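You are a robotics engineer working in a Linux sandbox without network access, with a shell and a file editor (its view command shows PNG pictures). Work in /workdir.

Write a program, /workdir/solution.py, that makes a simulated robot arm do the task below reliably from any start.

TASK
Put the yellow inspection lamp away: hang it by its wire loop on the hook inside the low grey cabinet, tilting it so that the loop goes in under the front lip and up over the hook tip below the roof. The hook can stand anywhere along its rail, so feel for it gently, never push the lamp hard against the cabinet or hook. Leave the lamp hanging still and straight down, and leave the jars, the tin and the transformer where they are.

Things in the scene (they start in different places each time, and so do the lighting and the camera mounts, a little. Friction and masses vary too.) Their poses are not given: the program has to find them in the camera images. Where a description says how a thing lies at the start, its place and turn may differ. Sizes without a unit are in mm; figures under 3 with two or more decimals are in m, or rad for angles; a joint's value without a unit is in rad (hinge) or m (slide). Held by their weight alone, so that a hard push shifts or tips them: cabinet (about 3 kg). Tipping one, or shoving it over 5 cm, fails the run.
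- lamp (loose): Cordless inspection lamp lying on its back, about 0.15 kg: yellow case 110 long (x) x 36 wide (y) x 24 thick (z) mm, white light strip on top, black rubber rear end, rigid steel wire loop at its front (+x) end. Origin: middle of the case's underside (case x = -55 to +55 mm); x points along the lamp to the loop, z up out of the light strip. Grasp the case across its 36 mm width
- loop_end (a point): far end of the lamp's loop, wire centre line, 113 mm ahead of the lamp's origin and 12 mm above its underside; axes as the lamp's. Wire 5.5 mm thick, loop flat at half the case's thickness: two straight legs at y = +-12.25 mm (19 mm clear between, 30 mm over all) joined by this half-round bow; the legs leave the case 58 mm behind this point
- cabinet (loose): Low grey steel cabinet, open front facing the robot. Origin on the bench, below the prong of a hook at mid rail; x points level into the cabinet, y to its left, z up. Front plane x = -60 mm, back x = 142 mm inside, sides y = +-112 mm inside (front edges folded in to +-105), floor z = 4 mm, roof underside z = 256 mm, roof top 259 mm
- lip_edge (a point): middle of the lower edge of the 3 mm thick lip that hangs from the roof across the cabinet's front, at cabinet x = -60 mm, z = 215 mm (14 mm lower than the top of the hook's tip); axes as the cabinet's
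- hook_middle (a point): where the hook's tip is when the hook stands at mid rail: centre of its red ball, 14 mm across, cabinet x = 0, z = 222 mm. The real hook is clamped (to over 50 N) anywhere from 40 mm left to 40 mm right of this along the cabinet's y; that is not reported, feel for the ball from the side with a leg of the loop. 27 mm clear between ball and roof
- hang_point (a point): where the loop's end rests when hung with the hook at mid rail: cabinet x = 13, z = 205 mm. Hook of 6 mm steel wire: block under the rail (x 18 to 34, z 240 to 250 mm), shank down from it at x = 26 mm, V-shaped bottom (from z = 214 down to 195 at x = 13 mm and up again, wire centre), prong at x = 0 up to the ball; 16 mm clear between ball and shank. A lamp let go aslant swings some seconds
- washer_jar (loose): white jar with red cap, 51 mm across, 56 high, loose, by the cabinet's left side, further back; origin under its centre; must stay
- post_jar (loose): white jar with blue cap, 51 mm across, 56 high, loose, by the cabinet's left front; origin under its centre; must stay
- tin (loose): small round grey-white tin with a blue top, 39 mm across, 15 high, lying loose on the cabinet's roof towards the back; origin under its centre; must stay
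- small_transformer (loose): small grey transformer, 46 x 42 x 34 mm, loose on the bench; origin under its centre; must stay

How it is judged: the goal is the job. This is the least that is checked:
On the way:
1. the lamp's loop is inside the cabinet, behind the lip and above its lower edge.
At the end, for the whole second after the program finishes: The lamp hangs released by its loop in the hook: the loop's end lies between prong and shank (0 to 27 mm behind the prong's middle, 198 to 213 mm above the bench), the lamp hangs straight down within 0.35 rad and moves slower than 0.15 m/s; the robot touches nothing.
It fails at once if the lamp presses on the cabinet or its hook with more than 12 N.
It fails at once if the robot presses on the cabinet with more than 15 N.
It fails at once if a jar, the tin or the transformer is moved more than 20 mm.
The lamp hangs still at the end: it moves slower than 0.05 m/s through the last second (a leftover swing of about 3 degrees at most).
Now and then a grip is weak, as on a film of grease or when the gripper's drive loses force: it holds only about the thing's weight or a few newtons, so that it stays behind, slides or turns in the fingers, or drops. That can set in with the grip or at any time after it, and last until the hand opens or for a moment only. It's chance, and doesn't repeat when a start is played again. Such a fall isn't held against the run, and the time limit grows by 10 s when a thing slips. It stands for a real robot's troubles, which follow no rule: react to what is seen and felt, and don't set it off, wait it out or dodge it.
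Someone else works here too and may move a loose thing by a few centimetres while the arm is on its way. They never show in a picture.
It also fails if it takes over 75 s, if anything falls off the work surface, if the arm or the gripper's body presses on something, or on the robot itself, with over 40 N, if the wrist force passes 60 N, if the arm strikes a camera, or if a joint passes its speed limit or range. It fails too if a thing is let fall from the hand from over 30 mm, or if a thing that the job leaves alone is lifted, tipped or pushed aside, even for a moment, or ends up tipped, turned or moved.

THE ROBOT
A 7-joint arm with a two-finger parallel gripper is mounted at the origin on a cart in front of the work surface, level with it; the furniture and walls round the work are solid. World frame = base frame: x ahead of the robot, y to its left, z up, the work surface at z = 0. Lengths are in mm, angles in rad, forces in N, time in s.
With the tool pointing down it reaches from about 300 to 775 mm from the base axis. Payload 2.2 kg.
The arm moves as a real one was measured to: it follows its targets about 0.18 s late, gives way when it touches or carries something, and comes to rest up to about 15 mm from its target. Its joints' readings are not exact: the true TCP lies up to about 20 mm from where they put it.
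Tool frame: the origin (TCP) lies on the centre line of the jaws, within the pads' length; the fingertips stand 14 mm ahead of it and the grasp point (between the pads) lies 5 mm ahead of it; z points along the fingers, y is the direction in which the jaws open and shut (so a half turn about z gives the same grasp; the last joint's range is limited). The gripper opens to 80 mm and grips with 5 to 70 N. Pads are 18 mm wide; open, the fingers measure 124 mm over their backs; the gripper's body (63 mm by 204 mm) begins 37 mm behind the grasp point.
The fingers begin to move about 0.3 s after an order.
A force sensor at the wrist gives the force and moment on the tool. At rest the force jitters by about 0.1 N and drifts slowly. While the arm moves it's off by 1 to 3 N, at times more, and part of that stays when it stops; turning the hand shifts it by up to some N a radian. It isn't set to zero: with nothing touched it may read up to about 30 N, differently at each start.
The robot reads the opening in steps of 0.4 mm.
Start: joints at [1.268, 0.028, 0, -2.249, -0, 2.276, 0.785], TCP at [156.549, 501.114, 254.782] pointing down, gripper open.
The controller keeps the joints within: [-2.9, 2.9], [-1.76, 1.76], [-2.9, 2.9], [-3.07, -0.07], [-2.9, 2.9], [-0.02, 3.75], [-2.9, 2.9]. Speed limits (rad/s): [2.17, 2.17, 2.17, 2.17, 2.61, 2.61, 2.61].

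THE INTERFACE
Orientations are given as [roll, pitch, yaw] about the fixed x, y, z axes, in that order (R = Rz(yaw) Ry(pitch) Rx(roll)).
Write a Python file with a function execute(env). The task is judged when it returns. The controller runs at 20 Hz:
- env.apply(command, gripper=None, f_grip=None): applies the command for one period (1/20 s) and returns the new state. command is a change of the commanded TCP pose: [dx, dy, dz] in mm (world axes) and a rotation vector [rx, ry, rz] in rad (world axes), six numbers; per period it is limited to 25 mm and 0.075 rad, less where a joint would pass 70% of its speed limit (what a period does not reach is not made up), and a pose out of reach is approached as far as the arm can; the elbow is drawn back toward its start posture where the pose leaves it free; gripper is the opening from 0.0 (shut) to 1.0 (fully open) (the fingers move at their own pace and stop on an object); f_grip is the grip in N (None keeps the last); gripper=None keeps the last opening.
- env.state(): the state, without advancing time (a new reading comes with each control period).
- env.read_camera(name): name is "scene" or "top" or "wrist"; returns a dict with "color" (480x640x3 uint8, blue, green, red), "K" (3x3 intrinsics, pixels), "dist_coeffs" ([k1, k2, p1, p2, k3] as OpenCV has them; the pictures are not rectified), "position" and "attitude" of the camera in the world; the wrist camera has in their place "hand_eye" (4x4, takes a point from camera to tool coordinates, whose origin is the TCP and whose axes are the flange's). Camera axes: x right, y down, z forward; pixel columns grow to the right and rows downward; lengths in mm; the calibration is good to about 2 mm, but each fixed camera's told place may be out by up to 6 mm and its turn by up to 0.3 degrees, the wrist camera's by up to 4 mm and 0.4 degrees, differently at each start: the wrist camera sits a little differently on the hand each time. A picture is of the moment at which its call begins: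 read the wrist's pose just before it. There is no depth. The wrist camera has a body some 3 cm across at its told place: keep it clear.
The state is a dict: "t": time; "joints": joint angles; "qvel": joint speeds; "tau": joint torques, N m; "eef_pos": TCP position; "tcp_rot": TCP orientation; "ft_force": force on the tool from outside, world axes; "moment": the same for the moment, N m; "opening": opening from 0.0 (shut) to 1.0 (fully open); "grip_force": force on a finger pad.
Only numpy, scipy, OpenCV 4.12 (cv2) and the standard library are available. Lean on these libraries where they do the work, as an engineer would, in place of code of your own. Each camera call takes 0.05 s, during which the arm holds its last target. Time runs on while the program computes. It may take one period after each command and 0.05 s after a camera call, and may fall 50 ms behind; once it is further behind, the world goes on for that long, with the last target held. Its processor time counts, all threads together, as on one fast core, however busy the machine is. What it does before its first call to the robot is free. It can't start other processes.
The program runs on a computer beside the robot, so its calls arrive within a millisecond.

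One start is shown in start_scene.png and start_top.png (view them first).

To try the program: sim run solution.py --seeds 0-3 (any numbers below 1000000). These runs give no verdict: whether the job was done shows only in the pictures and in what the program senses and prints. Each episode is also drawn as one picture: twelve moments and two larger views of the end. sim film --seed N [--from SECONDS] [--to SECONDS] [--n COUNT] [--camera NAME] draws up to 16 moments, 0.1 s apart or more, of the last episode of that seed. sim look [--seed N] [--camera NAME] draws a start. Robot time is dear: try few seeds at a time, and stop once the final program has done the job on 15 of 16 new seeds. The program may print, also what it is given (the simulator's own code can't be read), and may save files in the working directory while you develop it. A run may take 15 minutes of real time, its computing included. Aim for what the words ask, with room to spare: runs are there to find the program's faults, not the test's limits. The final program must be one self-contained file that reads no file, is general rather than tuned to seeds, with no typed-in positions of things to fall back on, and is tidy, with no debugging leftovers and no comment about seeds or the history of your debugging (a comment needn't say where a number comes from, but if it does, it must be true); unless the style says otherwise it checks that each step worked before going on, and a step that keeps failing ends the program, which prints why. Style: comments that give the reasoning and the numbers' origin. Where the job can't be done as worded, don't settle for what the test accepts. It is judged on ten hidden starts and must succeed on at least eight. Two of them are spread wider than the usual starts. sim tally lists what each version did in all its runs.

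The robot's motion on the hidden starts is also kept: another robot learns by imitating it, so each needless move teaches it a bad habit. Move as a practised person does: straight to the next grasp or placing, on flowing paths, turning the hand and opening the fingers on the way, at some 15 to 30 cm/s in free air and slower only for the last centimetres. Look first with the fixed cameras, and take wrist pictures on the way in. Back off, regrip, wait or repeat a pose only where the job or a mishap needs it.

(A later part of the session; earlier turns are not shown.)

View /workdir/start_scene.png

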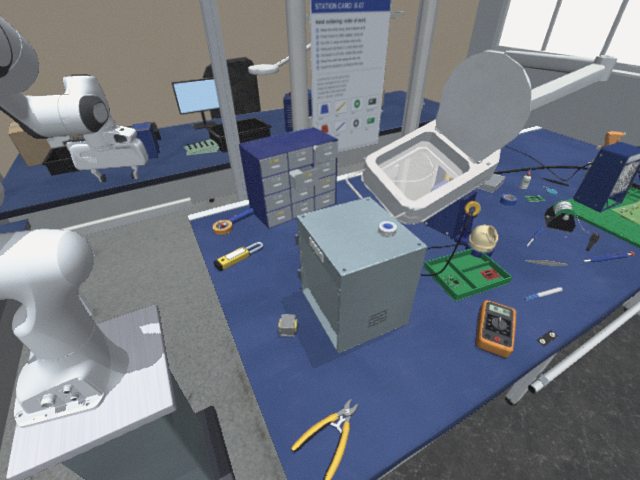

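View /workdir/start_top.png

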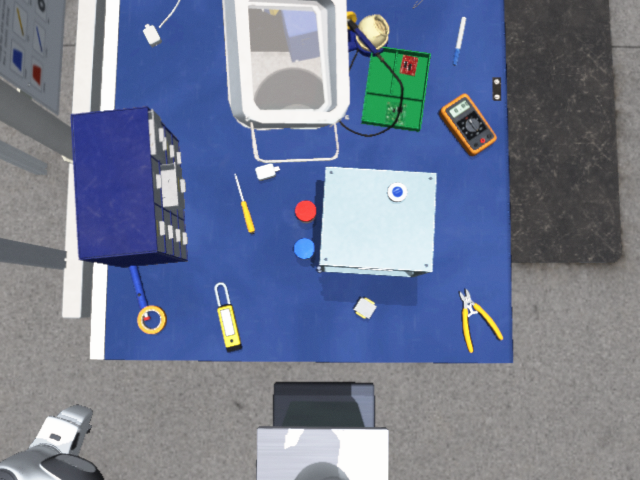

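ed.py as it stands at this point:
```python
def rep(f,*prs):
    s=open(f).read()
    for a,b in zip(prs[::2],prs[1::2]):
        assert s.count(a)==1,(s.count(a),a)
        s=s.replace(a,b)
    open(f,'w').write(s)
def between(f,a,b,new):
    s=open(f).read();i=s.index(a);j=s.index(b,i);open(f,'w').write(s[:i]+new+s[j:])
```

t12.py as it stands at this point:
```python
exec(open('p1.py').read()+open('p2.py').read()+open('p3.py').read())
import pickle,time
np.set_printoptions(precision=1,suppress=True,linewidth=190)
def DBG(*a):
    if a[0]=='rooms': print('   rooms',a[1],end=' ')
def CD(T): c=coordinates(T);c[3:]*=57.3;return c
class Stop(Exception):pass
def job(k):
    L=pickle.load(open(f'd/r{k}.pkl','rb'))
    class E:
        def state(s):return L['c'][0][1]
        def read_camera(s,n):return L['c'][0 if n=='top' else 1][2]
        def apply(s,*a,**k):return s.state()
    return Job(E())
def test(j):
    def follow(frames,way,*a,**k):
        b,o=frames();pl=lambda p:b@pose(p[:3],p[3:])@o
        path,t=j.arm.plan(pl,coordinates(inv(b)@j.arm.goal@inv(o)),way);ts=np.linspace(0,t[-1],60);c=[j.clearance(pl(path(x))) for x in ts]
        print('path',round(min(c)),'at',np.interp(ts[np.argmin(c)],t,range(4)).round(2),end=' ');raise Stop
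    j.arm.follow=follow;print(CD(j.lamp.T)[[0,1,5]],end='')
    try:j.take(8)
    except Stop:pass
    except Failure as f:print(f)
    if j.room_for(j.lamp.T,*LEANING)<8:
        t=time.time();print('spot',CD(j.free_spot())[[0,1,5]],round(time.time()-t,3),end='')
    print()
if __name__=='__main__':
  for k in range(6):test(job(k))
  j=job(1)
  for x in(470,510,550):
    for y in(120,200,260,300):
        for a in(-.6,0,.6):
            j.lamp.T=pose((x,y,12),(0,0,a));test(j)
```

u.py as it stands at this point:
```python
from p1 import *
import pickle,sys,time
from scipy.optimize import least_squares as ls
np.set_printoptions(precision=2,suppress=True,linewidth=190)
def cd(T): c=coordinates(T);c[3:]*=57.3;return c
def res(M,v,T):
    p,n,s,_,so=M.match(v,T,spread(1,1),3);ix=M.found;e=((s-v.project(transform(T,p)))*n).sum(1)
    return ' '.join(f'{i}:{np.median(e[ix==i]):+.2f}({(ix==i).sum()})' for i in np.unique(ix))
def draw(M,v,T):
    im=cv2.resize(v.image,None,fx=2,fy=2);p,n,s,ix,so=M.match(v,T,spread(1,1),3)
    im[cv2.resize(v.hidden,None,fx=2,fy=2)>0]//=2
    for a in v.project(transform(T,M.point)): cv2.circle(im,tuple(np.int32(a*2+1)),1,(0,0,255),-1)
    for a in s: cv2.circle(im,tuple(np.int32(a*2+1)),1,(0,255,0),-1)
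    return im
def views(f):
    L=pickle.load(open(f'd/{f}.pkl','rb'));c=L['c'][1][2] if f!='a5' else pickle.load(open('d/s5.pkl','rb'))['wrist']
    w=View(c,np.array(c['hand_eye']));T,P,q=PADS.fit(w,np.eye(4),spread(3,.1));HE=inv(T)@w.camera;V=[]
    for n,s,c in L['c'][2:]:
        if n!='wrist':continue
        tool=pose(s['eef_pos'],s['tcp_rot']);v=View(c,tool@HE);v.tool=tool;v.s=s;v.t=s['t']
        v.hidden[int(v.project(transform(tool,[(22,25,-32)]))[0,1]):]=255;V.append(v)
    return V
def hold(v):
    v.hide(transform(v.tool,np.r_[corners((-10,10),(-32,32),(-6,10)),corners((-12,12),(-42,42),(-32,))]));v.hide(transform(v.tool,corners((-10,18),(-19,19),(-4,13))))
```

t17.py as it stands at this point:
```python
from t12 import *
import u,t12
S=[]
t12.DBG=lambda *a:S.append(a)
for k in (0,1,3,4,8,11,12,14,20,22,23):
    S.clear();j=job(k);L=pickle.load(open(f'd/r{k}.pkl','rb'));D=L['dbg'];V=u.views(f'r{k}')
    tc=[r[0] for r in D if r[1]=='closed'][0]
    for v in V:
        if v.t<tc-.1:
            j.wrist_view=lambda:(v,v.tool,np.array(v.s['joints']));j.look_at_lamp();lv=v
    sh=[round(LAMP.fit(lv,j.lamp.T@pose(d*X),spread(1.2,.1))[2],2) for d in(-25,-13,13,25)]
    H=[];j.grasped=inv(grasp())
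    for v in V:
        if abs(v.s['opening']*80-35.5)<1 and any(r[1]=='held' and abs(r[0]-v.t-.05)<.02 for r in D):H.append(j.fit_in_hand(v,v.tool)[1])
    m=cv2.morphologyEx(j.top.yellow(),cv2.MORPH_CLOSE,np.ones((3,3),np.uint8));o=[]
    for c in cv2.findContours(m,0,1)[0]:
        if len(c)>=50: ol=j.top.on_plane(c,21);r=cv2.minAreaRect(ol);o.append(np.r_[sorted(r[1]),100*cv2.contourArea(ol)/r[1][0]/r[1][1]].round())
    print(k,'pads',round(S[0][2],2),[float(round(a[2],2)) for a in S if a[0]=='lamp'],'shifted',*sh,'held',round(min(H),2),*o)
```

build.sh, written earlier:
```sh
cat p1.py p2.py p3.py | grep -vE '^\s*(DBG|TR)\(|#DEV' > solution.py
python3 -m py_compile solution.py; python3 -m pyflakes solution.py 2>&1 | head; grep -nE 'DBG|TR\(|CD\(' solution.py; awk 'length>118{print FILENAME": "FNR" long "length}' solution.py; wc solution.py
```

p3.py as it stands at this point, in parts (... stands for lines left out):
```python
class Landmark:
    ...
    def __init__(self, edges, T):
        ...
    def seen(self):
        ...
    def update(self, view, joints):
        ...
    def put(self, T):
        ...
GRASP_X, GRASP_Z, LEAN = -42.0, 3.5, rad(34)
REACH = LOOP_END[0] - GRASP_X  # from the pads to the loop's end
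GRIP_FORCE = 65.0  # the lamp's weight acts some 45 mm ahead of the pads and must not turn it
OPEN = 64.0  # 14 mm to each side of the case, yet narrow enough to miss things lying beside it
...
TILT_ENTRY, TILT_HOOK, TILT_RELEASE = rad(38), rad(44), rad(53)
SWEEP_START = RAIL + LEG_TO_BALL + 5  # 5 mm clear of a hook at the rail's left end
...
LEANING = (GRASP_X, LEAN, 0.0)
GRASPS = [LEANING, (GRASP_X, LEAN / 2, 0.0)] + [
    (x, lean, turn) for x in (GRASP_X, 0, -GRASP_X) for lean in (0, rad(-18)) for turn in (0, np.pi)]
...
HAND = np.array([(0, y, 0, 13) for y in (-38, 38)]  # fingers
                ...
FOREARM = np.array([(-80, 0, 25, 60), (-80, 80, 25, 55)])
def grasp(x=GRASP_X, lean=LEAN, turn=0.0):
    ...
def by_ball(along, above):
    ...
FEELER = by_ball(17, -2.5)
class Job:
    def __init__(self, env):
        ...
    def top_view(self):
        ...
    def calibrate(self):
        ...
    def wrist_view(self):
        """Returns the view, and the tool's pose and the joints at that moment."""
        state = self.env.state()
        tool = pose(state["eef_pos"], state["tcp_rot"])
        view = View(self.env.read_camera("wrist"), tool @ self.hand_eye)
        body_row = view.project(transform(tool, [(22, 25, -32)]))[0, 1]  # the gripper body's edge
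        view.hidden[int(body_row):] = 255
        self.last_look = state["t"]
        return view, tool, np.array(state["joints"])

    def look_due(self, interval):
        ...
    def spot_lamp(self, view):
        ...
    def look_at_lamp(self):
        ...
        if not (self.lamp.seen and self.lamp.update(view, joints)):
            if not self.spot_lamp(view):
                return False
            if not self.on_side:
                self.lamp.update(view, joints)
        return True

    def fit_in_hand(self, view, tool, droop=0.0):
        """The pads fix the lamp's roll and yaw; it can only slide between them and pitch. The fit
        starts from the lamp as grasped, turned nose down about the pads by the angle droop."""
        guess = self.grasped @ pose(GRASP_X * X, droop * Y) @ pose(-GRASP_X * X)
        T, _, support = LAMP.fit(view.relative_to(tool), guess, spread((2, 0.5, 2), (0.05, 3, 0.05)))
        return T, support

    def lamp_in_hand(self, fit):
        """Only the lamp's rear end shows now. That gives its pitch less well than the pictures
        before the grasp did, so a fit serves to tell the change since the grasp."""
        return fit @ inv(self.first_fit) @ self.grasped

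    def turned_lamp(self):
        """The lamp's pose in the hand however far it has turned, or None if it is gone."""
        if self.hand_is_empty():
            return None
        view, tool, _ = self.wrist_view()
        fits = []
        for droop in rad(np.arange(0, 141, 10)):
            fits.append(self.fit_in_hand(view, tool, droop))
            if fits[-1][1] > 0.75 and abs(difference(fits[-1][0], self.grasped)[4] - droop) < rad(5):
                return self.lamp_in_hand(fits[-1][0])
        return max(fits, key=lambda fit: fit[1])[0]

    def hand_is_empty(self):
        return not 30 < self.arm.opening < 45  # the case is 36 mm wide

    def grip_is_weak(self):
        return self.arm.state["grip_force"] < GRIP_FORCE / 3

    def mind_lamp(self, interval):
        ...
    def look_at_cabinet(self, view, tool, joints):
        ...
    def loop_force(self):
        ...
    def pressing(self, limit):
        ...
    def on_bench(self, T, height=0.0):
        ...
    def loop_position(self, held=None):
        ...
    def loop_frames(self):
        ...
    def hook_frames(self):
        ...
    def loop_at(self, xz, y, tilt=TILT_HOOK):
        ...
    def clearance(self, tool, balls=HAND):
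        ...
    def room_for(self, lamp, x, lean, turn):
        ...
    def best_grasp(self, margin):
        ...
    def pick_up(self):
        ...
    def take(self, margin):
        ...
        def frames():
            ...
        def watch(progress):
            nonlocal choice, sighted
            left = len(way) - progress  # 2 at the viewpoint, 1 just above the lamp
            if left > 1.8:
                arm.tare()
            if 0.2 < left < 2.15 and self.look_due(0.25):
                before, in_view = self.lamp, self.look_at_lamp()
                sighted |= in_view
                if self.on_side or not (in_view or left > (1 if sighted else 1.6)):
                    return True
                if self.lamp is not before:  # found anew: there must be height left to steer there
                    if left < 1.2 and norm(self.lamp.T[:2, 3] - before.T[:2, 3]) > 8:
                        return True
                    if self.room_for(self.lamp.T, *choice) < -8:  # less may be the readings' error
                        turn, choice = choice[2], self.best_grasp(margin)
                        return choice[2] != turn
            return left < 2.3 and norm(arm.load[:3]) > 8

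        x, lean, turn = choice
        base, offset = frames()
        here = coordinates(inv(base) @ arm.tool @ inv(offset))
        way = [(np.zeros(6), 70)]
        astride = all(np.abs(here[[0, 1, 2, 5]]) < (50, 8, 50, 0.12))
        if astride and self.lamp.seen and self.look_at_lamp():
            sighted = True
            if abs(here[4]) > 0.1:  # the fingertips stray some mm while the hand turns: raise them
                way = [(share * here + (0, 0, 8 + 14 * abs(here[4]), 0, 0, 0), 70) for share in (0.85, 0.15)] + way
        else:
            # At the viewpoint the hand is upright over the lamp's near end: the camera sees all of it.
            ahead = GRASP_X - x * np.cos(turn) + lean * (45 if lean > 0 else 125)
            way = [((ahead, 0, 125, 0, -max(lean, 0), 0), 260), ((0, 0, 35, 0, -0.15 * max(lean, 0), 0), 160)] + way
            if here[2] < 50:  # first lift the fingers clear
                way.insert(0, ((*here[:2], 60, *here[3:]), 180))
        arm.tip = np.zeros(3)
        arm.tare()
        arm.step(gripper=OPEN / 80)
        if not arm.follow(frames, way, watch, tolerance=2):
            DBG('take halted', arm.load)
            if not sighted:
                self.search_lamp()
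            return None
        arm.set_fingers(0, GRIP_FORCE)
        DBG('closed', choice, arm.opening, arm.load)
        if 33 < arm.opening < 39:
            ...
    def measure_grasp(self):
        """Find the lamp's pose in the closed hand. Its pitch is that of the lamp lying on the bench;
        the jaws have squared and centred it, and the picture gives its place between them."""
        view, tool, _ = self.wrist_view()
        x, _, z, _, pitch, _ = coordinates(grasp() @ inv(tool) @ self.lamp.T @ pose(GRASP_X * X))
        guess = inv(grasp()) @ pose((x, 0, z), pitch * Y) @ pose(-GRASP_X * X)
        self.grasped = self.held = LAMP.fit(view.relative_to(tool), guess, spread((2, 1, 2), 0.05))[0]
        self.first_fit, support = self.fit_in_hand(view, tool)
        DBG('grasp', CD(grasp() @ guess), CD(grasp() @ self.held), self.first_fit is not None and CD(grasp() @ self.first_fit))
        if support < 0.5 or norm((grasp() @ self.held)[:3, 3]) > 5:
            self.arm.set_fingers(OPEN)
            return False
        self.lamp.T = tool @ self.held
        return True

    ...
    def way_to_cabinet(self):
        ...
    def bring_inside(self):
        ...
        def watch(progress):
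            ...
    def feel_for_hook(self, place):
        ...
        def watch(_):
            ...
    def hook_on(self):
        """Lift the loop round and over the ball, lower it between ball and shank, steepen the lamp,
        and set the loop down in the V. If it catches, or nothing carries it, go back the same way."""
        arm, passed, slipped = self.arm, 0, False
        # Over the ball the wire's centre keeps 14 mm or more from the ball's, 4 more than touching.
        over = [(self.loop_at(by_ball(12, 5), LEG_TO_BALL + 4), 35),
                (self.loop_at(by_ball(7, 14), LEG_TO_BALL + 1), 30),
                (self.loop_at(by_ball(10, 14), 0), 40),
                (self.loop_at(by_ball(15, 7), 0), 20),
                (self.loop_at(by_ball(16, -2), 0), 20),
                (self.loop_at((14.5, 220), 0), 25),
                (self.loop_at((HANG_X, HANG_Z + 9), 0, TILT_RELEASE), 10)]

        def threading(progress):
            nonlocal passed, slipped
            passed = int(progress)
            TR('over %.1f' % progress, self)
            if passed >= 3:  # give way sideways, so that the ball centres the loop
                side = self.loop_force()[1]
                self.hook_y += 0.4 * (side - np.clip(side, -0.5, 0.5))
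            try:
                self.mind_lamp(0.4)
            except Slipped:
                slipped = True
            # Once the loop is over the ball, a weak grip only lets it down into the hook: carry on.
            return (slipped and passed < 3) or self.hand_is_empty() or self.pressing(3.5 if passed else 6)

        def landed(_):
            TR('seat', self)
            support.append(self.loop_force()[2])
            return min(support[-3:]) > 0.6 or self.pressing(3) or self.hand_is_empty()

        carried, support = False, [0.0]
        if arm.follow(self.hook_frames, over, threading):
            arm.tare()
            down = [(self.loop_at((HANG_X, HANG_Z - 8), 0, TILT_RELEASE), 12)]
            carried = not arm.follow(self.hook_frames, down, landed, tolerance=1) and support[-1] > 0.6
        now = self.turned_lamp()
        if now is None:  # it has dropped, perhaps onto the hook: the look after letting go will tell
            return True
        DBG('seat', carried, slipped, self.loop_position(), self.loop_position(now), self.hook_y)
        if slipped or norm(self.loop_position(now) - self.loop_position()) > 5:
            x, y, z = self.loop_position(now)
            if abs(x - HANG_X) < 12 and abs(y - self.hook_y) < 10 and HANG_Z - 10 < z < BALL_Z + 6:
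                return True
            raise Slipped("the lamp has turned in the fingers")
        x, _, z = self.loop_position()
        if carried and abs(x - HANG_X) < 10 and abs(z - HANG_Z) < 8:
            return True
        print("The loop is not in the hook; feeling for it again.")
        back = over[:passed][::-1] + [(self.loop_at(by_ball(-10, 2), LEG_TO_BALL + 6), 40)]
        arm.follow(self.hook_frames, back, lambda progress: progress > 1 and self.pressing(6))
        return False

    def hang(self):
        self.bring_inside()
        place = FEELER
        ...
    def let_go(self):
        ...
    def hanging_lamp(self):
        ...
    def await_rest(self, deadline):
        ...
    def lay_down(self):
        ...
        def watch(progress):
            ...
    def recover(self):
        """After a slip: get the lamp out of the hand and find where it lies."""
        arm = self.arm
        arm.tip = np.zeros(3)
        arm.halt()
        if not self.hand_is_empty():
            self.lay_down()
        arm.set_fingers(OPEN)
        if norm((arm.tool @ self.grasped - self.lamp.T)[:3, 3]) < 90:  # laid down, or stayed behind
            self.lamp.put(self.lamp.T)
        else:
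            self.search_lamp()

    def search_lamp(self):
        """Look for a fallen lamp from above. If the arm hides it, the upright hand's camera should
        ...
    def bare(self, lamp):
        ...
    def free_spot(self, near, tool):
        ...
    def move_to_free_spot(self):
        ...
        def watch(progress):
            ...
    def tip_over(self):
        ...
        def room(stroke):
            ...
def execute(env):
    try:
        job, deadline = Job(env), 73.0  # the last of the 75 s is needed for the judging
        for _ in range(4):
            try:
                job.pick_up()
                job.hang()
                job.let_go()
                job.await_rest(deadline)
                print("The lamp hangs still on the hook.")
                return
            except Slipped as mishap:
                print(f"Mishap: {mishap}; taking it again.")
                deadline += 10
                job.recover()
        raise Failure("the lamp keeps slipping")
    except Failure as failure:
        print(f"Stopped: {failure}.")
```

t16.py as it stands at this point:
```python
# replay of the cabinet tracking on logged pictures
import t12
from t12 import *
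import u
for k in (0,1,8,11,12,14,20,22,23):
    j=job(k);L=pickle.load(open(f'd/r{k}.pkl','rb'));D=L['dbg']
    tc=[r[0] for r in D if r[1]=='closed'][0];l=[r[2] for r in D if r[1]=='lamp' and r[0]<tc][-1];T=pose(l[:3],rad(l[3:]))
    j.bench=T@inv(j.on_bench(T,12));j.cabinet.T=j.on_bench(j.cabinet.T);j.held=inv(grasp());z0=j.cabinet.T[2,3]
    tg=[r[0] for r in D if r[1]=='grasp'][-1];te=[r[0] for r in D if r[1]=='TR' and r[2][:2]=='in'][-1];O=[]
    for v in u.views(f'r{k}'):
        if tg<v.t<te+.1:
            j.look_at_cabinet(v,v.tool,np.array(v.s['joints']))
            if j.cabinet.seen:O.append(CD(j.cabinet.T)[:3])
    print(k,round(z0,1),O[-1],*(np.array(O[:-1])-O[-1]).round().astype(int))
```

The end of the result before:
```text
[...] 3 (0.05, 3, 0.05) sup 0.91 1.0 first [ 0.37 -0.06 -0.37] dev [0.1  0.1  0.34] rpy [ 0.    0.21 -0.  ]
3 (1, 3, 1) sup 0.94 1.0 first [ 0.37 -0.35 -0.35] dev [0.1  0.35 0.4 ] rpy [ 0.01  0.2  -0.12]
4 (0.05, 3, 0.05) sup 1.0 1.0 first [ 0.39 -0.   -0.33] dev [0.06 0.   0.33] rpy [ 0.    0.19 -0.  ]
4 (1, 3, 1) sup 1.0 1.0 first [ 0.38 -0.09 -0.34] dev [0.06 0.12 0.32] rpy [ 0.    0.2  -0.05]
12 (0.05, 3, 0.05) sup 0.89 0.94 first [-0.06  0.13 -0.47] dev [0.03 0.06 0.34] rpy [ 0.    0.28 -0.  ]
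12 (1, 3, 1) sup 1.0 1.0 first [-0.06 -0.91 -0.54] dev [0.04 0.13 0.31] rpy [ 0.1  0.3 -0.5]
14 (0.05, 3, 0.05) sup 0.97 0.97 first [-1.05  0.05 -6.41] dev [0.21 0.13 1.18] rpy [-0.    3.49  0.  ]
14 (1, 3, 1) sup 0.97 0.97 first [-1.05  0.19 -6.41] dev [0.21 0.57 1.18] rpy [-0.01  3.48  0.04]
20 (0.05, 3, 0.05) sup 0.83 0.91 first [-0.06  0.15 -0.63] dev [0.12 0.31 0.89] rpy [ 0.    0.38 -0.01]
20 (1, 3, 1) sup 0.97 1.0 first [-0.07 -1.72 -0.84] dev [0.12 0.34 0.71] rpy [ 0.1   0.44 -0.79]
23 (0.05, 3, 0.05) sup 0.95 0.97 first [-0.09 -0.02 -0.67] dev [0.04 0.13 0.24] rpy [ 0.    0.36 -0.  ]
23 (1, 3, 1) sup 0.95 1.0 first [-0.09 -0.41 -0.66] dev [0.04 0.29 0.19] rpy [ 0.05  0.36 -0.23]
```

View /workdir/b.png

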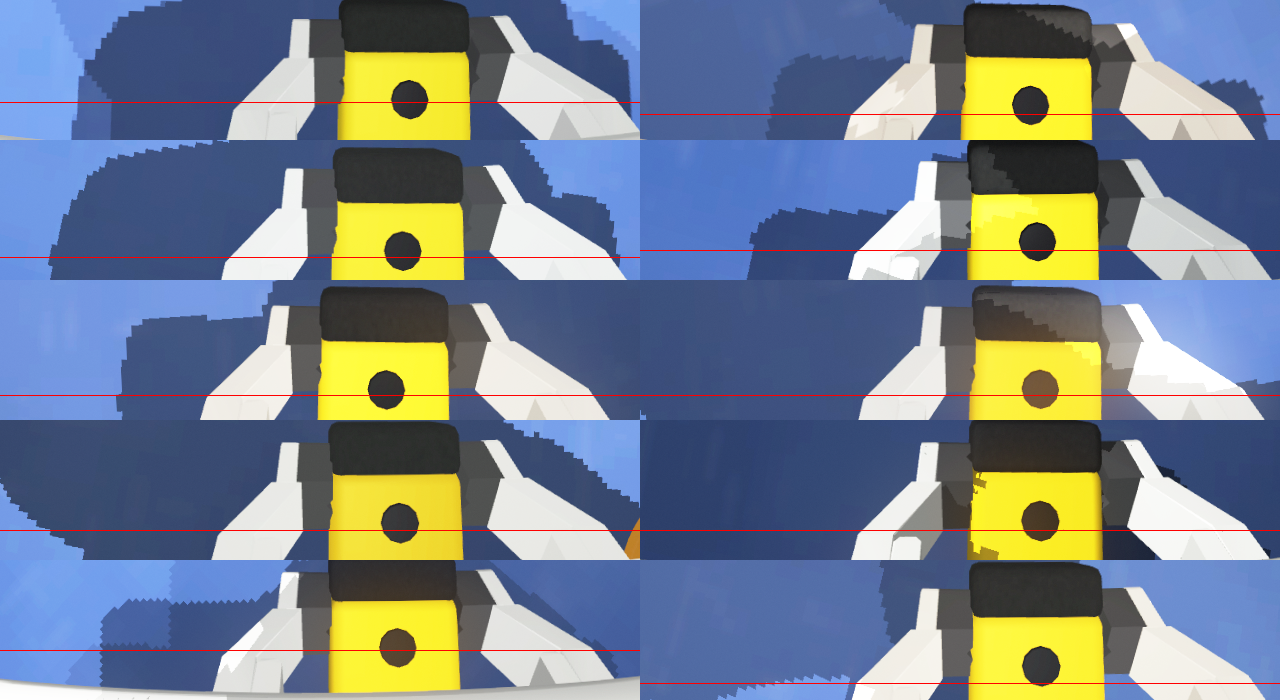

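```bash
cd /workdir; sed -i 's/(22,25,-32)/(16,25,-32)/' u.py; python3 - <<'E'
from ed import *
rep('p3.py',"[(22, 25, -32)]))[0, 1]  # the gripper body's edge","[(16, 25, -32)]))[0, 1]  # the gripper's body shows below it")
between('p3.py','    def fit_in_hand','    def lamp_in_hand','''    def fit_in_hand(self, view, tool, droop=0.0):
        """Between the pads the lamp can mainly slide and pitch. The fit starts from the lamp as
        grasped, turned nose down about the pads by the angle droop. Returns pose and support."""
        guess = self.grasped @ pose(GRASP_X * X, droop * Y) @ pose(-GRASP_X * X)
        pivot = np.eye(6)  # a turn about the pads also shifts the lamp's origin
        pivot[:3, 3:] = np.cross(np.eye(3), -GRASP_X * guess[:3, 0]).T
        T, _, support = LAMP.fit(view.relative_to(tool), guess, pivot @ spread(1, (0.5, 4, 0.5)) @ pivot.T)
        return T, support

''')
between('p3.py','''        fits = []
        for droop in rad''','    def hand_is_empty','''        # Sliding can mimic turning, so a fit counts for less the further it ends from its start.
        merit, best = -np.inf, None
        for droop in rad(np.arange(0, 141, 10)):
            fit, support = self.fit_in_hand(view, tool, droop)
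            support -= abs(difference(fit, self.grasped)[4] - droop)
            if support > merit:
                merit, best = support, fit
        return self.lamp_in_hand(best)

''')
between('p3.py','''        now = self.turned_lamp()
        if now is None''','        print("The loop is not in the hook','''        x, _, z = self.loop_position()
        if carried and abs(x - HANG_X) < 10 and abs(z - HANG_Z) < 8:
            return True
        if self.hand_is_empty():  # it has dropped, perhaps onto the hook: a look from further back will tell
            return True
        x, y, z = seen = self.loop_position(self.turned_lamp())
        if slipped or norm(seen - self.loop_position()) > 5:
            if abs(x - HANG_X) < 12 and abs(y - self.hook_y) < 10 and HANG_Z - 10 < z < BALL_Z + 6:
                return True
            raise Slipped("the lamp has turned in the fingers")
''')
rep('p3.py','''however far it has turned, or None if it is gone."""
        if self.hand_is_empty():
            return None
''','''however far it has turned."""
''',"guess, spread((2, 1, 2), 0.05))[0]","guess, spread(1, (0.5, 0.05, 0.5)))[0]",
'''        """After a slip: get the lamp out of the hand and find where it lies."""
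        arm = self.arm
        arm.tip = np.zeros(3)
        arm.halt()
        if not self.hand_is_empty():
            self.lay_down()
''','''        """After a slip: get the lamp out of the hand and find where it lies. Returns True instead
        if the hook seems to have caught it."""
        arm = self.arm
        arm.tip = np.zeros(3)
        arm.halt()
        if not self.hand_is_empty():
            before = arm.tool
            self.lay_down()
            if self.hook_y is not None and norm(difference(arm.tool, before)[:3]) < 60:
                return True
        self.hook_y = None
''','''        else:
            self.search_lamp()

''','''        else:
            self.search_lamp()
        return False

''','''        for _ in range(4):
            try:
                job.pick_up()
                job.hang()
''','''        hooked = False
        for _ in range(5):
            try:
                if not hooked:
                    job.pick_up()
                    job.hang()
''','''                print(f"Mishap: {mishap}; taking it again.")
                deadline += 10
                job.recover()
''','''                print(f"Mishap: {mishap}.")
                deadline += 10  # a slip lengthens the time allowed
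                hooked = job.recover()
''')
E
cat > t20.py <<'E'
from t12 import *
import u,t12
t12.CD=CD
np.set_printoptions(precision=2)
for k in (105,0,3,4,12,14,20,23):
    j=job(k);L=pickle.load(open(f'd/r{k}.pkl','rb'));D=L['dbg'];g=[r for r in D if r[1]=='grasp'][-1]
    l=[r[2] for r in D if r[1]=='lamp' and r[0]<g[0]][-1];j.lamp.T=pose(l[:3],rad(l[3:]))
    V=[v for v in u.views(f'r{k}') if v.t>g[0]-.1 and abs(v.s['opening']*80-35.5)<1]
    j.wrist_view=lambda:(V[0],V[0].tool,0);ok=j.measure_grasp();F=[j.fit_in_hand(v,v.tool) for v in V]
    P=np.array([transform(inv(j.grasped)@j.lamp_in_hand(f[0]),LOOP_END)-LOOP_END for f in F])
    j.wrist_view=lambda:(V[-1],V[-1].tool,0);t=time.time();T=j.turned_lamp();t=time.time()-t
    print(k,ok,'old',g[3][:3],'new',CD(grasp()@j.grasped),'sup',round(min(f[1] for f in F),2),'dev',abs(P).max(0),'turned',transform(inv(j.grasped)@T,LOOP_END)-LOOP_END,round(t,2))
E
python3 t20.py; python3 t17.py | cut -c1-130;  python3 t16.py | cut -c1-150
```

```text
105 True old [-0.03  0.32 -0.41] new [-0.15 -0.55  0.6   0.05  0.09 -0.33] sup 0.97 dev [0.06 0.16 1.22] turned [-0.    0.05  1.22] 0.1
0 True old [ 0.09  0.12 -0.16] new [-0.03 -0.42  0.62  0.07  0.13 -0.28] sup 0.95 dev [0.04 0.16 0.58] turned [-0.04  0.07 -0.22] 0.11
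3 True old [-0.6   0.47 -2.11] new [-0.39  0.07 -0.75 -0.04  0.09 -0.1 ] sup 0.95 dev [0.08 0.28 0.69] turned [-0.07  0.1  -0.19] 0.11
4 True old [-1.23  0.49 -0.1 ] new [-0.9   0.2   0.77 -0.01 -0.03 -0.06] sup 0.89 dev [0.07 0.27 0.66] turned [-0.03  0.27 -0.37] 0.11
12 True old [-1.2   0.1  -0.23] new [-1.26 -0.14  0.27  0.09  0.04 -0.25] sup 0.95 dev [0.03 0.11 0.52] turned [-0.02  0.11 -0.33] 0.11
14 True old [ 0.01 -0.09  0.32] new [-0.18 -0.76  1.49  0.1   0.02 -0.5 ] sup 0.88 dev [ 0.82  2.42 11.63] turned [-0.53  2.15 -8.77] 0.1
20 True old [-1.1   0.47 -0.16] new [-1.31 -0.53  1.46  0.05 -0.04 -0.43] sup 0.88 dev [0.1  0.24 0.77] turned [-0.1  -0.09 -0.7 ] 0.1
23 True old [-1.93  0.26  0.18] new [-2.09 -0.17  1.2   0.09  0.   -0.12] sup 0.98 dev [0.04 0.08 0.54] turned [-0.04  0.03  0.01] 0.1
0 pads 0.97 [0.96, 0.93, 0.94, 0.95, 0.92, 1.0, 1.0] shifted 0.0 0.0 0.06 0.0 held 0.93 [ 16. 103.  60.] [63. 64. 79.] [ 15. 105. 
1 pads 0.9 [0.87, 0.91, 0.96, 1.0, 0.97, 0.91, 0.94] shifted 0.0 0.0 0.12 0.0 held 0.9 [61. 61. 77.] [ 14. 103.  54.] [ 14. 104.  
3 pads 1.0 [0.98, 0.95, 0.93, 0.99, 1.0, 1.0, 1.0] shifted 0.18 0.79 0.0 0.0 held 0.98 [62. 64. 78.] [ 15. 103.  58.] [ 14. 105.  
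4 pads 0.97 [0.99, 1.0, 1.0, 1.0, 1.0, 1.0, 1.0] shifted 0.0 0.76 0.0 0.0 held 0.89 [65. 66. 77.] [ 16. 106.  62.] [ 15. 106.  62.
8 pads 0.96 [] shifted 0.0 0.0 0.0 0.0 held 0.95 [66. 67. 77.] [ 15. 105.  61.] [ 14. 108.  62.] [ 39. 101.  91.] [14. 79. 74.] [4
11 pads 0.89 [] shifted 0.0 0.0 0.32 0.0 held 0.9 [10. 97. 43.] [ 10. 101.  31.] [ 38. 100.  93.] [13. 76. 70.] [63. 72. 50.]
12 pads 0.96 [0.99, 1.0, 0.98, 0.97, 0.96, 0.88] shifted 0.0 0.77 0.04 0.08 held 0.91 [ 15. 104.  59.] [ 14. 104.  56.] [62. 63. 8
14 pads 0.97 [0.9, 0.93, 0.99, 0.96, 0.91, 0.94, 0.87] shifted 0.83 0.0 0.06 0.0 held 0.9 [60. 62. 79.] [ 14. 105.  56.] [ 14. 104
20 pads 0.99 [1.0, 1.0, 1.0, 1.0, 0.99, 1.0, 1.0] shifted 0.0 0.77 0.0 0.0 held 0.85 [ 10. 103.  48.] [ 12. 102.  55.] [ 40. 101. 
22 pads 1.0 [0.88, 0.87, 0.92, 0.93, 0.83, 0.8, 0.79] shifted 0.0 0.0 0.06 0.06 held 0.0 [ 15. 105.  62.] [64. 65. 78.] [ 14. 105.
23 pads 0.89 [0.9, 0.93, 0.96, 0.97, 0.98, 1.0, 1.0, 1.0] shifted 0.06 0.77 0.0 0.0 held 0.91 [ 14. 104.  59.] [ 14. 105.  49.] [ 
0 15.9 [ 605.25 -298.09   15.67] [6 8 2] [7 5 0] [5 5 0] [3 4 1] [3 4 0] [2 3 0] [1 3 0] [1 2 0] [0 2 0] [0 1 0] [0 1 0]
1 19.3 [ 668.91 -100.26   15.02] [-3 14  6] [-2 10  4] [-1  7  3] [0 5 2] [-1  4  2] [-2  4  2] [-3  4  2] [0 1 0] [0 1 0]
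8 16.4 [ 564.9  -286.45   13.39] [2 4 4] [4 4 1] [5 4 1] [4 4 1] [3 3 0] [3 3 0] [2 2 0] [2 2 0] [1 1 0] [0 1 0] [0 1 0] [0 0 0]
11 2.5 [ 527.19 -147.83   12.17] [ 7  4 -7] [ 4  1 -2] [ 2  3 -1] [1 3 0] [0 3 0] [1 3 1] [0 3 1] [0 3 1] [0 1 0] [0 1 0]
12 11.7 [ 543.21 -176.53   13.09] [3 4 1] [3 4 1] [3 3 0] [ 3  1 -1] [ 3  1 -1] [ 1  1 -1] [0 1 0] [0 1 0] [0 1 0]
14 16.7 [ 672.66 -141.5    15.17] [3 7 2] [3 5 1] [3 4 1] [2 3 0] [2 2 0] [1 2 0] [1 1 0] [0 1 0] [0 1 0] [0 0 0]
20 13.7 [ 600.32 -310.18   15.37] [7 7 0] [ 8  5 -1] [ 6  5 -1] [ 6  4 -1] [ 5  3 -1] [ 4  2 -1] [ 3  2 -1] [ 2  1 -1] [ 1  1 -1] [0 1 0] [0 1 0]
22 19.1 [ 655.25 -283.38   14.79] [2 9 5] [7 5 0] [5 5 0] [4 4 0] [ 4  3 -1] [ 3  2 -1] [ 2  1 -1] [ 2  1 -1] [ 1  1 -1] [0 1 0] [0 0 0]
23 13.7 [ 681.67 -146.06   15.67] [3 3 0] [4 4 0] [4 4 0] [4 3 0] [ 3  2 -1] [ 3  2 -1] [ 2  1 -1] [ 1  1 -1] [0 1 0] [0 1 0] [0 0 0]
```

```bash
cd /workdir; bash build.sh; sim run solution.py --seeds 200-207
```

```text
 1251  8543 64743 solution.py
seed 200: ran (29.45 s)
  peaks (forces smoothed over 0.04 s; joint_speed as a share of its limit): {'wrist_N': 2.79, 'joint_speed': 0.6}
  printed:
    The lamp hangs still on the hook.
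seed 201: ran (35.0 s)
  peaks (forces smoothed over 0.04 s; joint_speed as a share of its limit): {'wrist_N': 2.29, 'joint_speed': 0.63}
  printed:
    The lamp hangs still on the hook.
seed 202: ran (32.05 s)
  peaks (forces smoothed over 0.04 s; joint_speed as a share of its limit): {'wrist_N': 2.63, 'joint_speed': 0.59}
  printed:
    The lamp hangs still on the hook.
seed 203: ran (31.7 s)
  peaks (forces smoothed over 0.04 s; joint_speed as a share of its limit): {'wrist_N': 2.59, 'joint_speed': 0.6}; upsets: ['lamp was moved 23 mm at 2.7 s']
  printed:
    The lamp hangs still on the hook.
seed 204: ran (33.0 s)
  peaks (forces smoothed over 0.04 s; joint_speed as a share of its limit): {'wrist_N': 2.54, 'joint_speed': 0.6}
  printed:
    The lamp hangs still on the hook.
seed 205: ran (32.9 s)
  peaks (forces smoothed over 0.04 s; joint_speed as a share of its limit): {'wrist_N': 2.53, 'joint_speed': 0.61}; upsets: ['lamp was moved 21 mm at 2.0 s']
  printed:
    The lamp hangs still on the hook.
seed 206: ran (35.2 s)
  peaks (forces smoothed over 0.04 s; joint_speed as a share of its limit): {'wrist_N': 2.07, 'joint_speed': 0.62}; upsets: ['lamp was moved 22 mm at 2.5 s']
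  printed:
    The lamp hangs still on the hook.
seed 207: ran (34.95 s)
  peaks (forces smoothed over 0.04 s; joint_speed as a share of its limit): {'wrist_N': 2.52, 'joint_speed': 0.7}; upsets: ['lamp was moved 16 mm at 1.6 s']
  printed:
    Mishap: the grip has lost its force.
    Mishap: the grip has lost its force.
    The lamp hangs still on the hook.
seed 200 drawn, picture: /workdir/pics/film_50_200.png
seed 201 drawn, picture: /workdir/pics/film_50_201.png
seed 202 drawn, picture: /workdir/pics/film_50_202.png
seed 203 drawn, picture: /workdir/pics/film_50_203.png
seed 204 drawn, picture: /workdir/pics/film_50_204.png
seed 205 drawn, picture: /workdir/pics/film_50_205.png
seed 206 drawn, picture: /workdir/pics/film_50_206.png
seed 207 drawn, picture: /workdir/pics/film_50_207.png
8 run
```

```bash
cd /workdir; cat > ends.py <<'E'
import cv2,sys,numpy as np
I=[cv2.putText(cv2.resize(cv2.imread(f)[675:],None,fx=.75,fy=.75),f[-7:-4],(150,30),0,1,(0,0,255),2) for f in sys.argv[1:]]
cv2.imwrite('a.png',np.vstack([np.hstack(I[i:i+2]) for i in range(0,len(I),2)]))
E
python3 ends.py pics/film_50_20*.png
```

View /workdir/a.png

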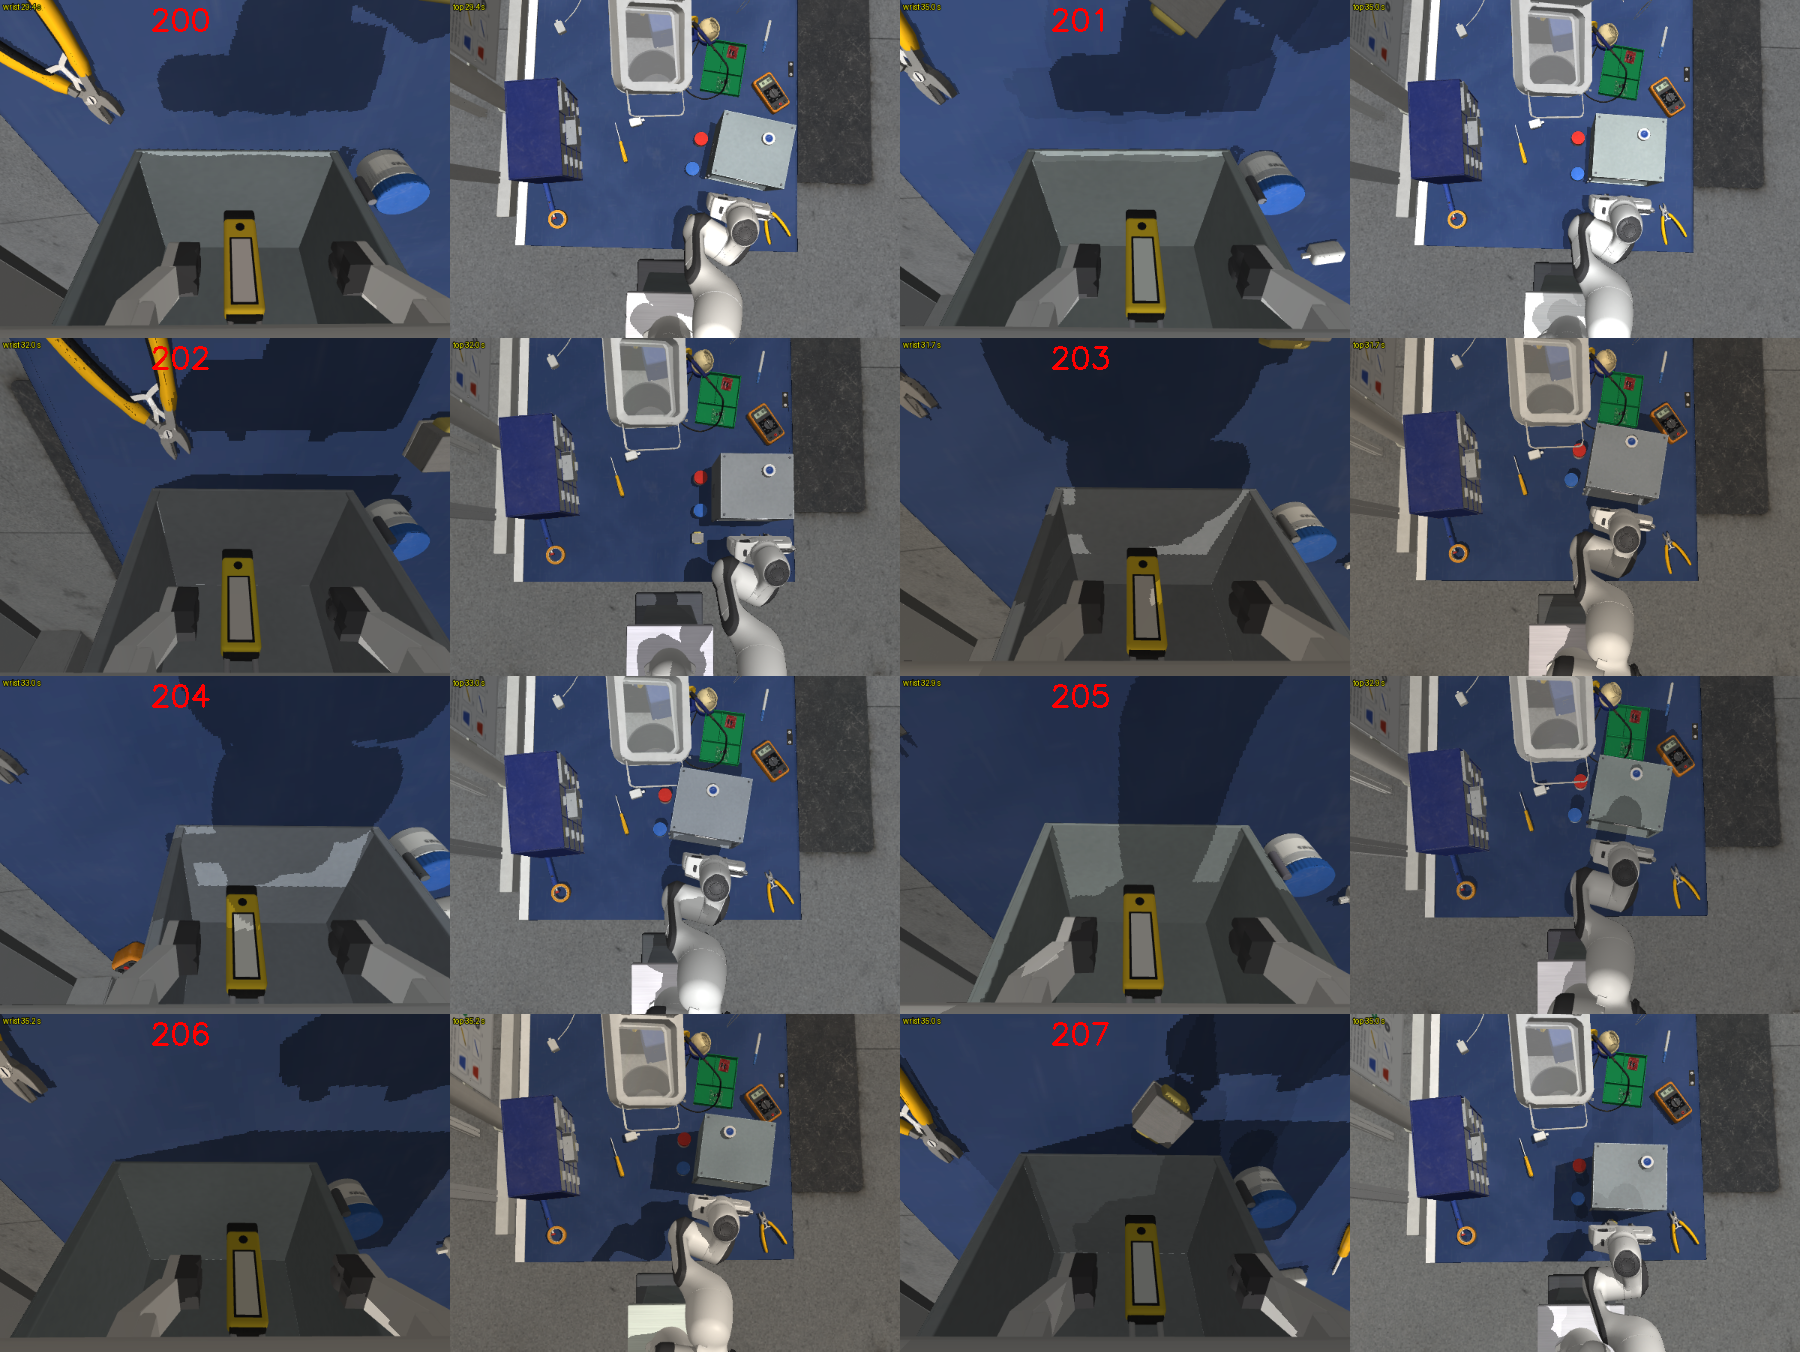

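```bash
cd /workdir; sim run solution.py --seeds 208-215 | grep -v drawn; python3 ends.py $(for s in $(seq 208 215); do ls -t pics/film_*_$s.png | head -1; done)
```

View /workdir/a.png

```text
seed 208: ran (34.25 s)
  peaks (forces smoothed over 0.04 s; joint_speed as a share of its limit): {'wrist_N': 2.52, 'joint_speed': 0.61}
  printed:
    The lamp hangs still on the hook.
seed 209: ran (36.4 s)
  peaks (forces smoothed over 0.04 s; joint_speed as a share of its limit): {'wrist_N': 2.18, 'joint_speed': 0.61}
  printed:
    The lamp hangs still on the hook.
seed 210: ran (32.6 s)
  peaks (forces smoothed over 0.04 s; joint_speed as a share of its limit): {'wrist_N': 2.01, 'joint_speed': 0.63}; upsets: ['lamp was moved 23 mm at 2.3 s']
  printed:
    The lamp hangs still on the hook.
seed 211: ran (36.5 s)
  peaks (forces smoothed over 0.04 s; joint_speed as a share of its limit): {'wrist_N': 2.48, 'joint_speed': 0.61}; upsets: ['lamp was moved 22 mm at 2.0 s']
  printed:
    The lamp hangs still on the hook.
seed 212: ran (38.6 s)
  peaks (forces smoothed over 0.04 s; joint_speed as a share of its limit): {'wrist_N': 3.24, 'joint_speed': 0.64}
  printed:
    The lamp hangs still on the hook.
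seed 213: ran (31.0 s)
  peaks (forces smoothed over 0.04 s; joint_speed as a share of its limit): {'wrist_N': 2.33, 'joint_speed': 0.6}
  printed:
    The lamp hangs still on the hook.
seed 214: ran (33.7 s)
  peaks (forces smoothed over 0.04 s; joint_speed as a share of its limit): {'wrist_N': 2.88, 'joint_speed': 0.6}; upsets: ['lamp was moved 24 mm at 1.7 s']
  printed:
    Mishap: the grip has lost its force.
    The lamp hangs still on the hook.
seed 215: ran (33.75 s)
  peaks (forces smoothed over 0.04 s; joint_speed as a share of its limit): {'wrist_N': 2.38, 'joint_speed': 0.6}; upsets: ['lamp was moved 25 mm at 2.2 s']
  printed:
    The lamp hangs still on the hook.
8 run
```

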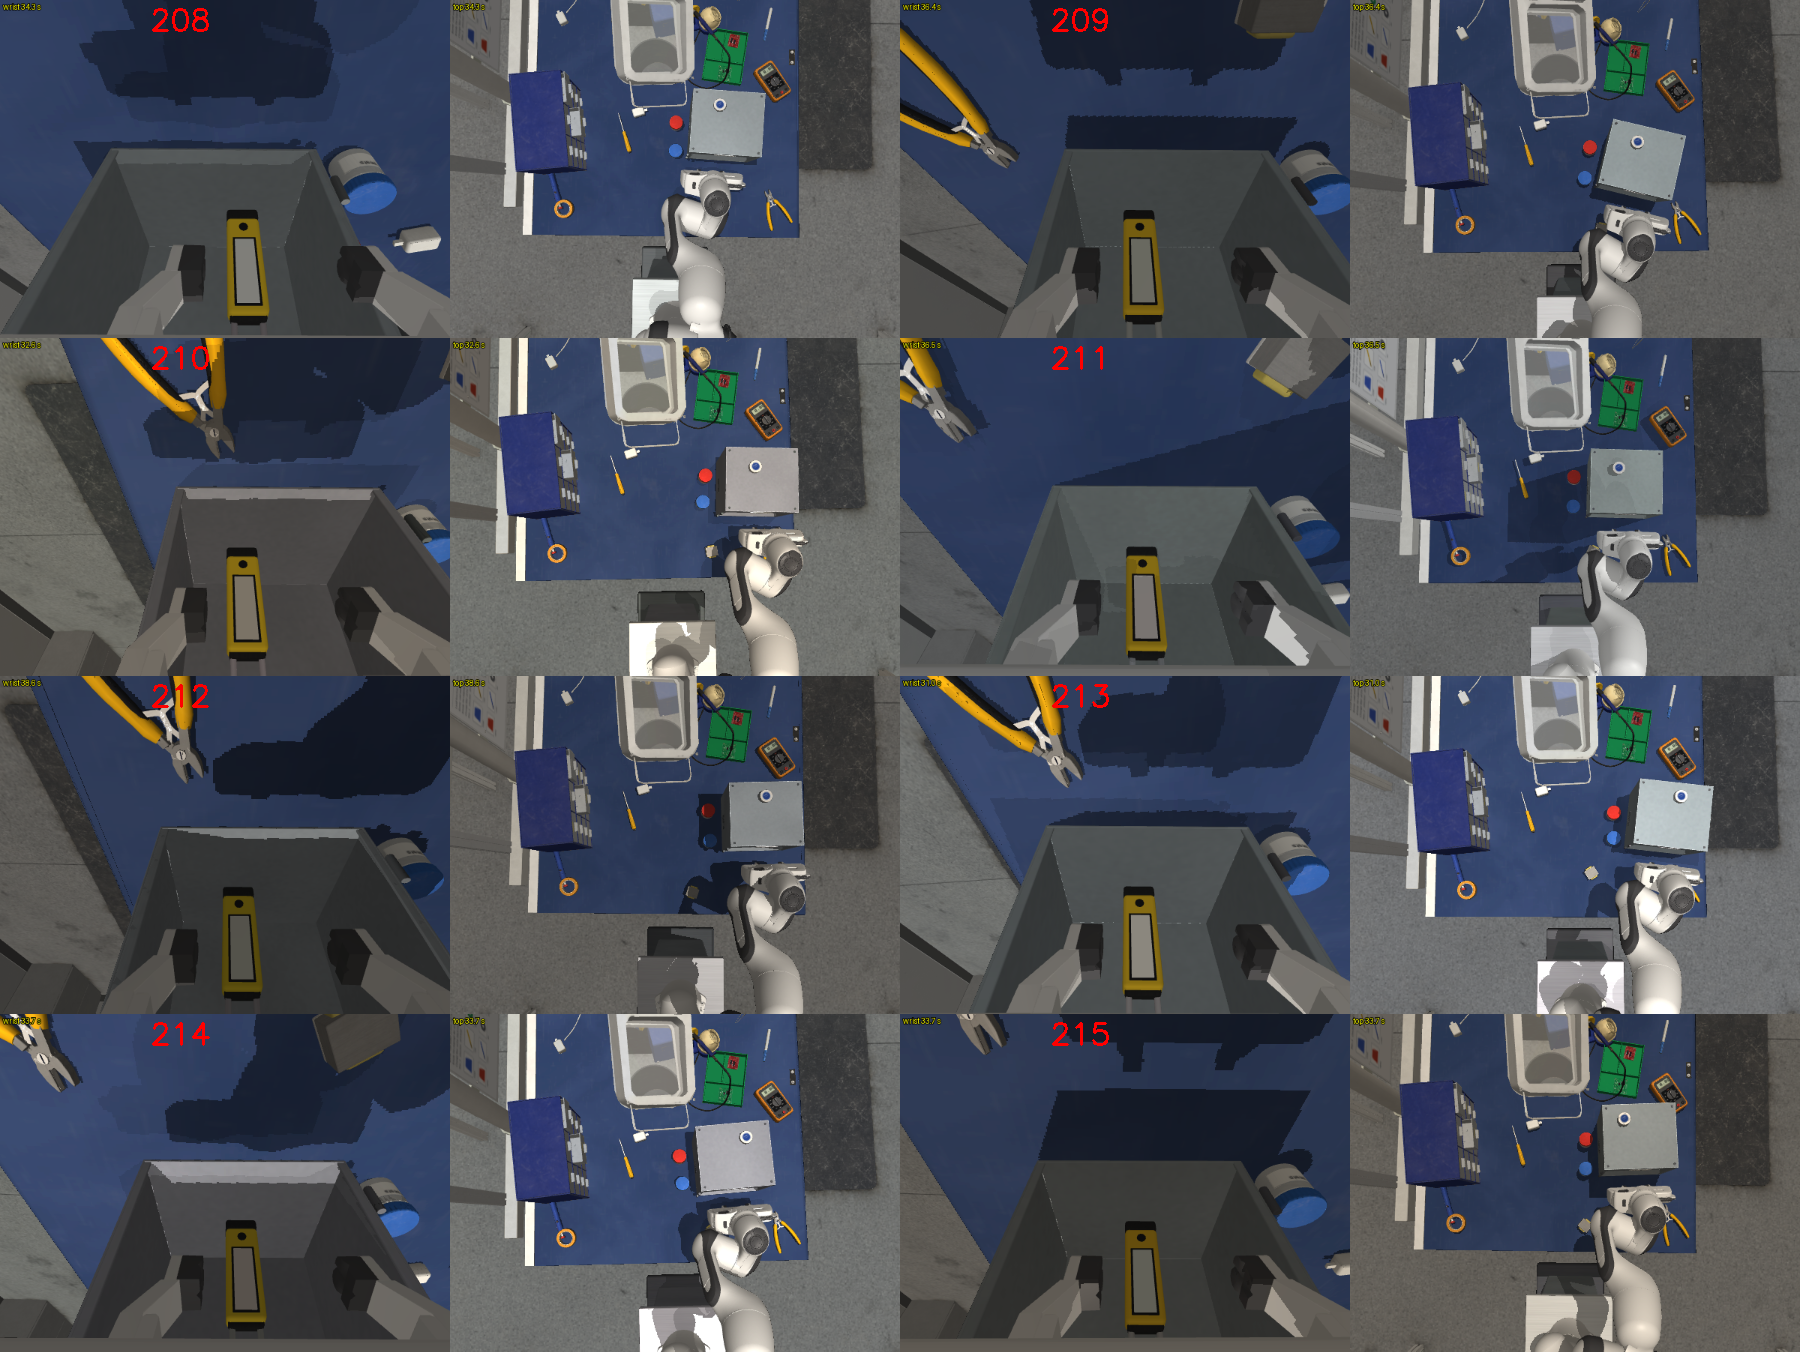

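```bash
cd /workdir; sim tally | tail -40 | cut -c1-220; grep -niE "seed|debug|open\(|pickle|todo" solution.py; grep -nE "^(import|from)" solution.py; python3 -m pyflakes solution.py
```

```text
versions 1-9: 14 runs
version 10, dev.py: 4 runs, on seeds 0-1,3-4; peak wrist force 20 N, highest fall 3 mm, largest shift of a thing to be left alone 0 mm
version 11, dev.py: 1 runs, on seeds 4; peak wrist force 3 N, highest fall 0 mm, largest shift of a thing to be left alone 0 mm
version 12, dev.py: 2 runs, on seeds 0-1; peak wrist force 3 N, highest fall 3 mm, largest shift of a thing to be left alone 0 mm
version 13, dev.py: 3 runs, on seeds 8,11-12; peak wrist force 4 N, highest fall 3 mm, largest shift of a thing to be left alone 0 mm
version 14, dev.py: 2 runs, on seeds 8,11; peak wrist force 5 N, highest fall 3 mm, largest shift of a thing to be left alone 0 mm
version 15, dev.py: 2 runs, on seeds 1,8; peak wrist force 3 N, highest fall 68 mm, largest shift of a thing to be left alone 0 mm
version 16, dev.py: 2 runs, on seeds 1,12; peak wrist force 4 N, highest fall 93 mm, largest shift of a thing to be left alone 3 mm
version 17, dev.py: 4 runs, on seeds 14,20,22-23; peak wrist force 11 N, highest fall 3 mm, largest shift of a thing to be left alone 0 mm
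version 18, dev.py: 1 runs, on seeds 22; peak wrist force 3 N, highest fall 5 mm, largest shift of a thing to be left alone 0 mm
version 19, solution.py: 6 runs, on seeds 100-105; peak wrist force 10 N, highest fall 3 mm, largest shift of a thing to be left alone 1 mm
version 20, dev.py: 1 runs, on seeds 105; peak wrist force 3 N, highest fall 2 mm, largest shift of a thing to be left alone 0 mm
version 21, solution.py as it stands: 16 runs, on seeds 200-215; peak wrist force 3 N, highest fall 3 mm, largest shift of a thing to be left alone 0 mm
17:import itertools
19:import cv2
20:import numpy as np
21:from scipy.interpolate import CubicHermiteSpline, PchipInterpolator
22:from scipy.ndimage import gaussian_filter1d
23:from scipy.spatial.transform import Rotation
```

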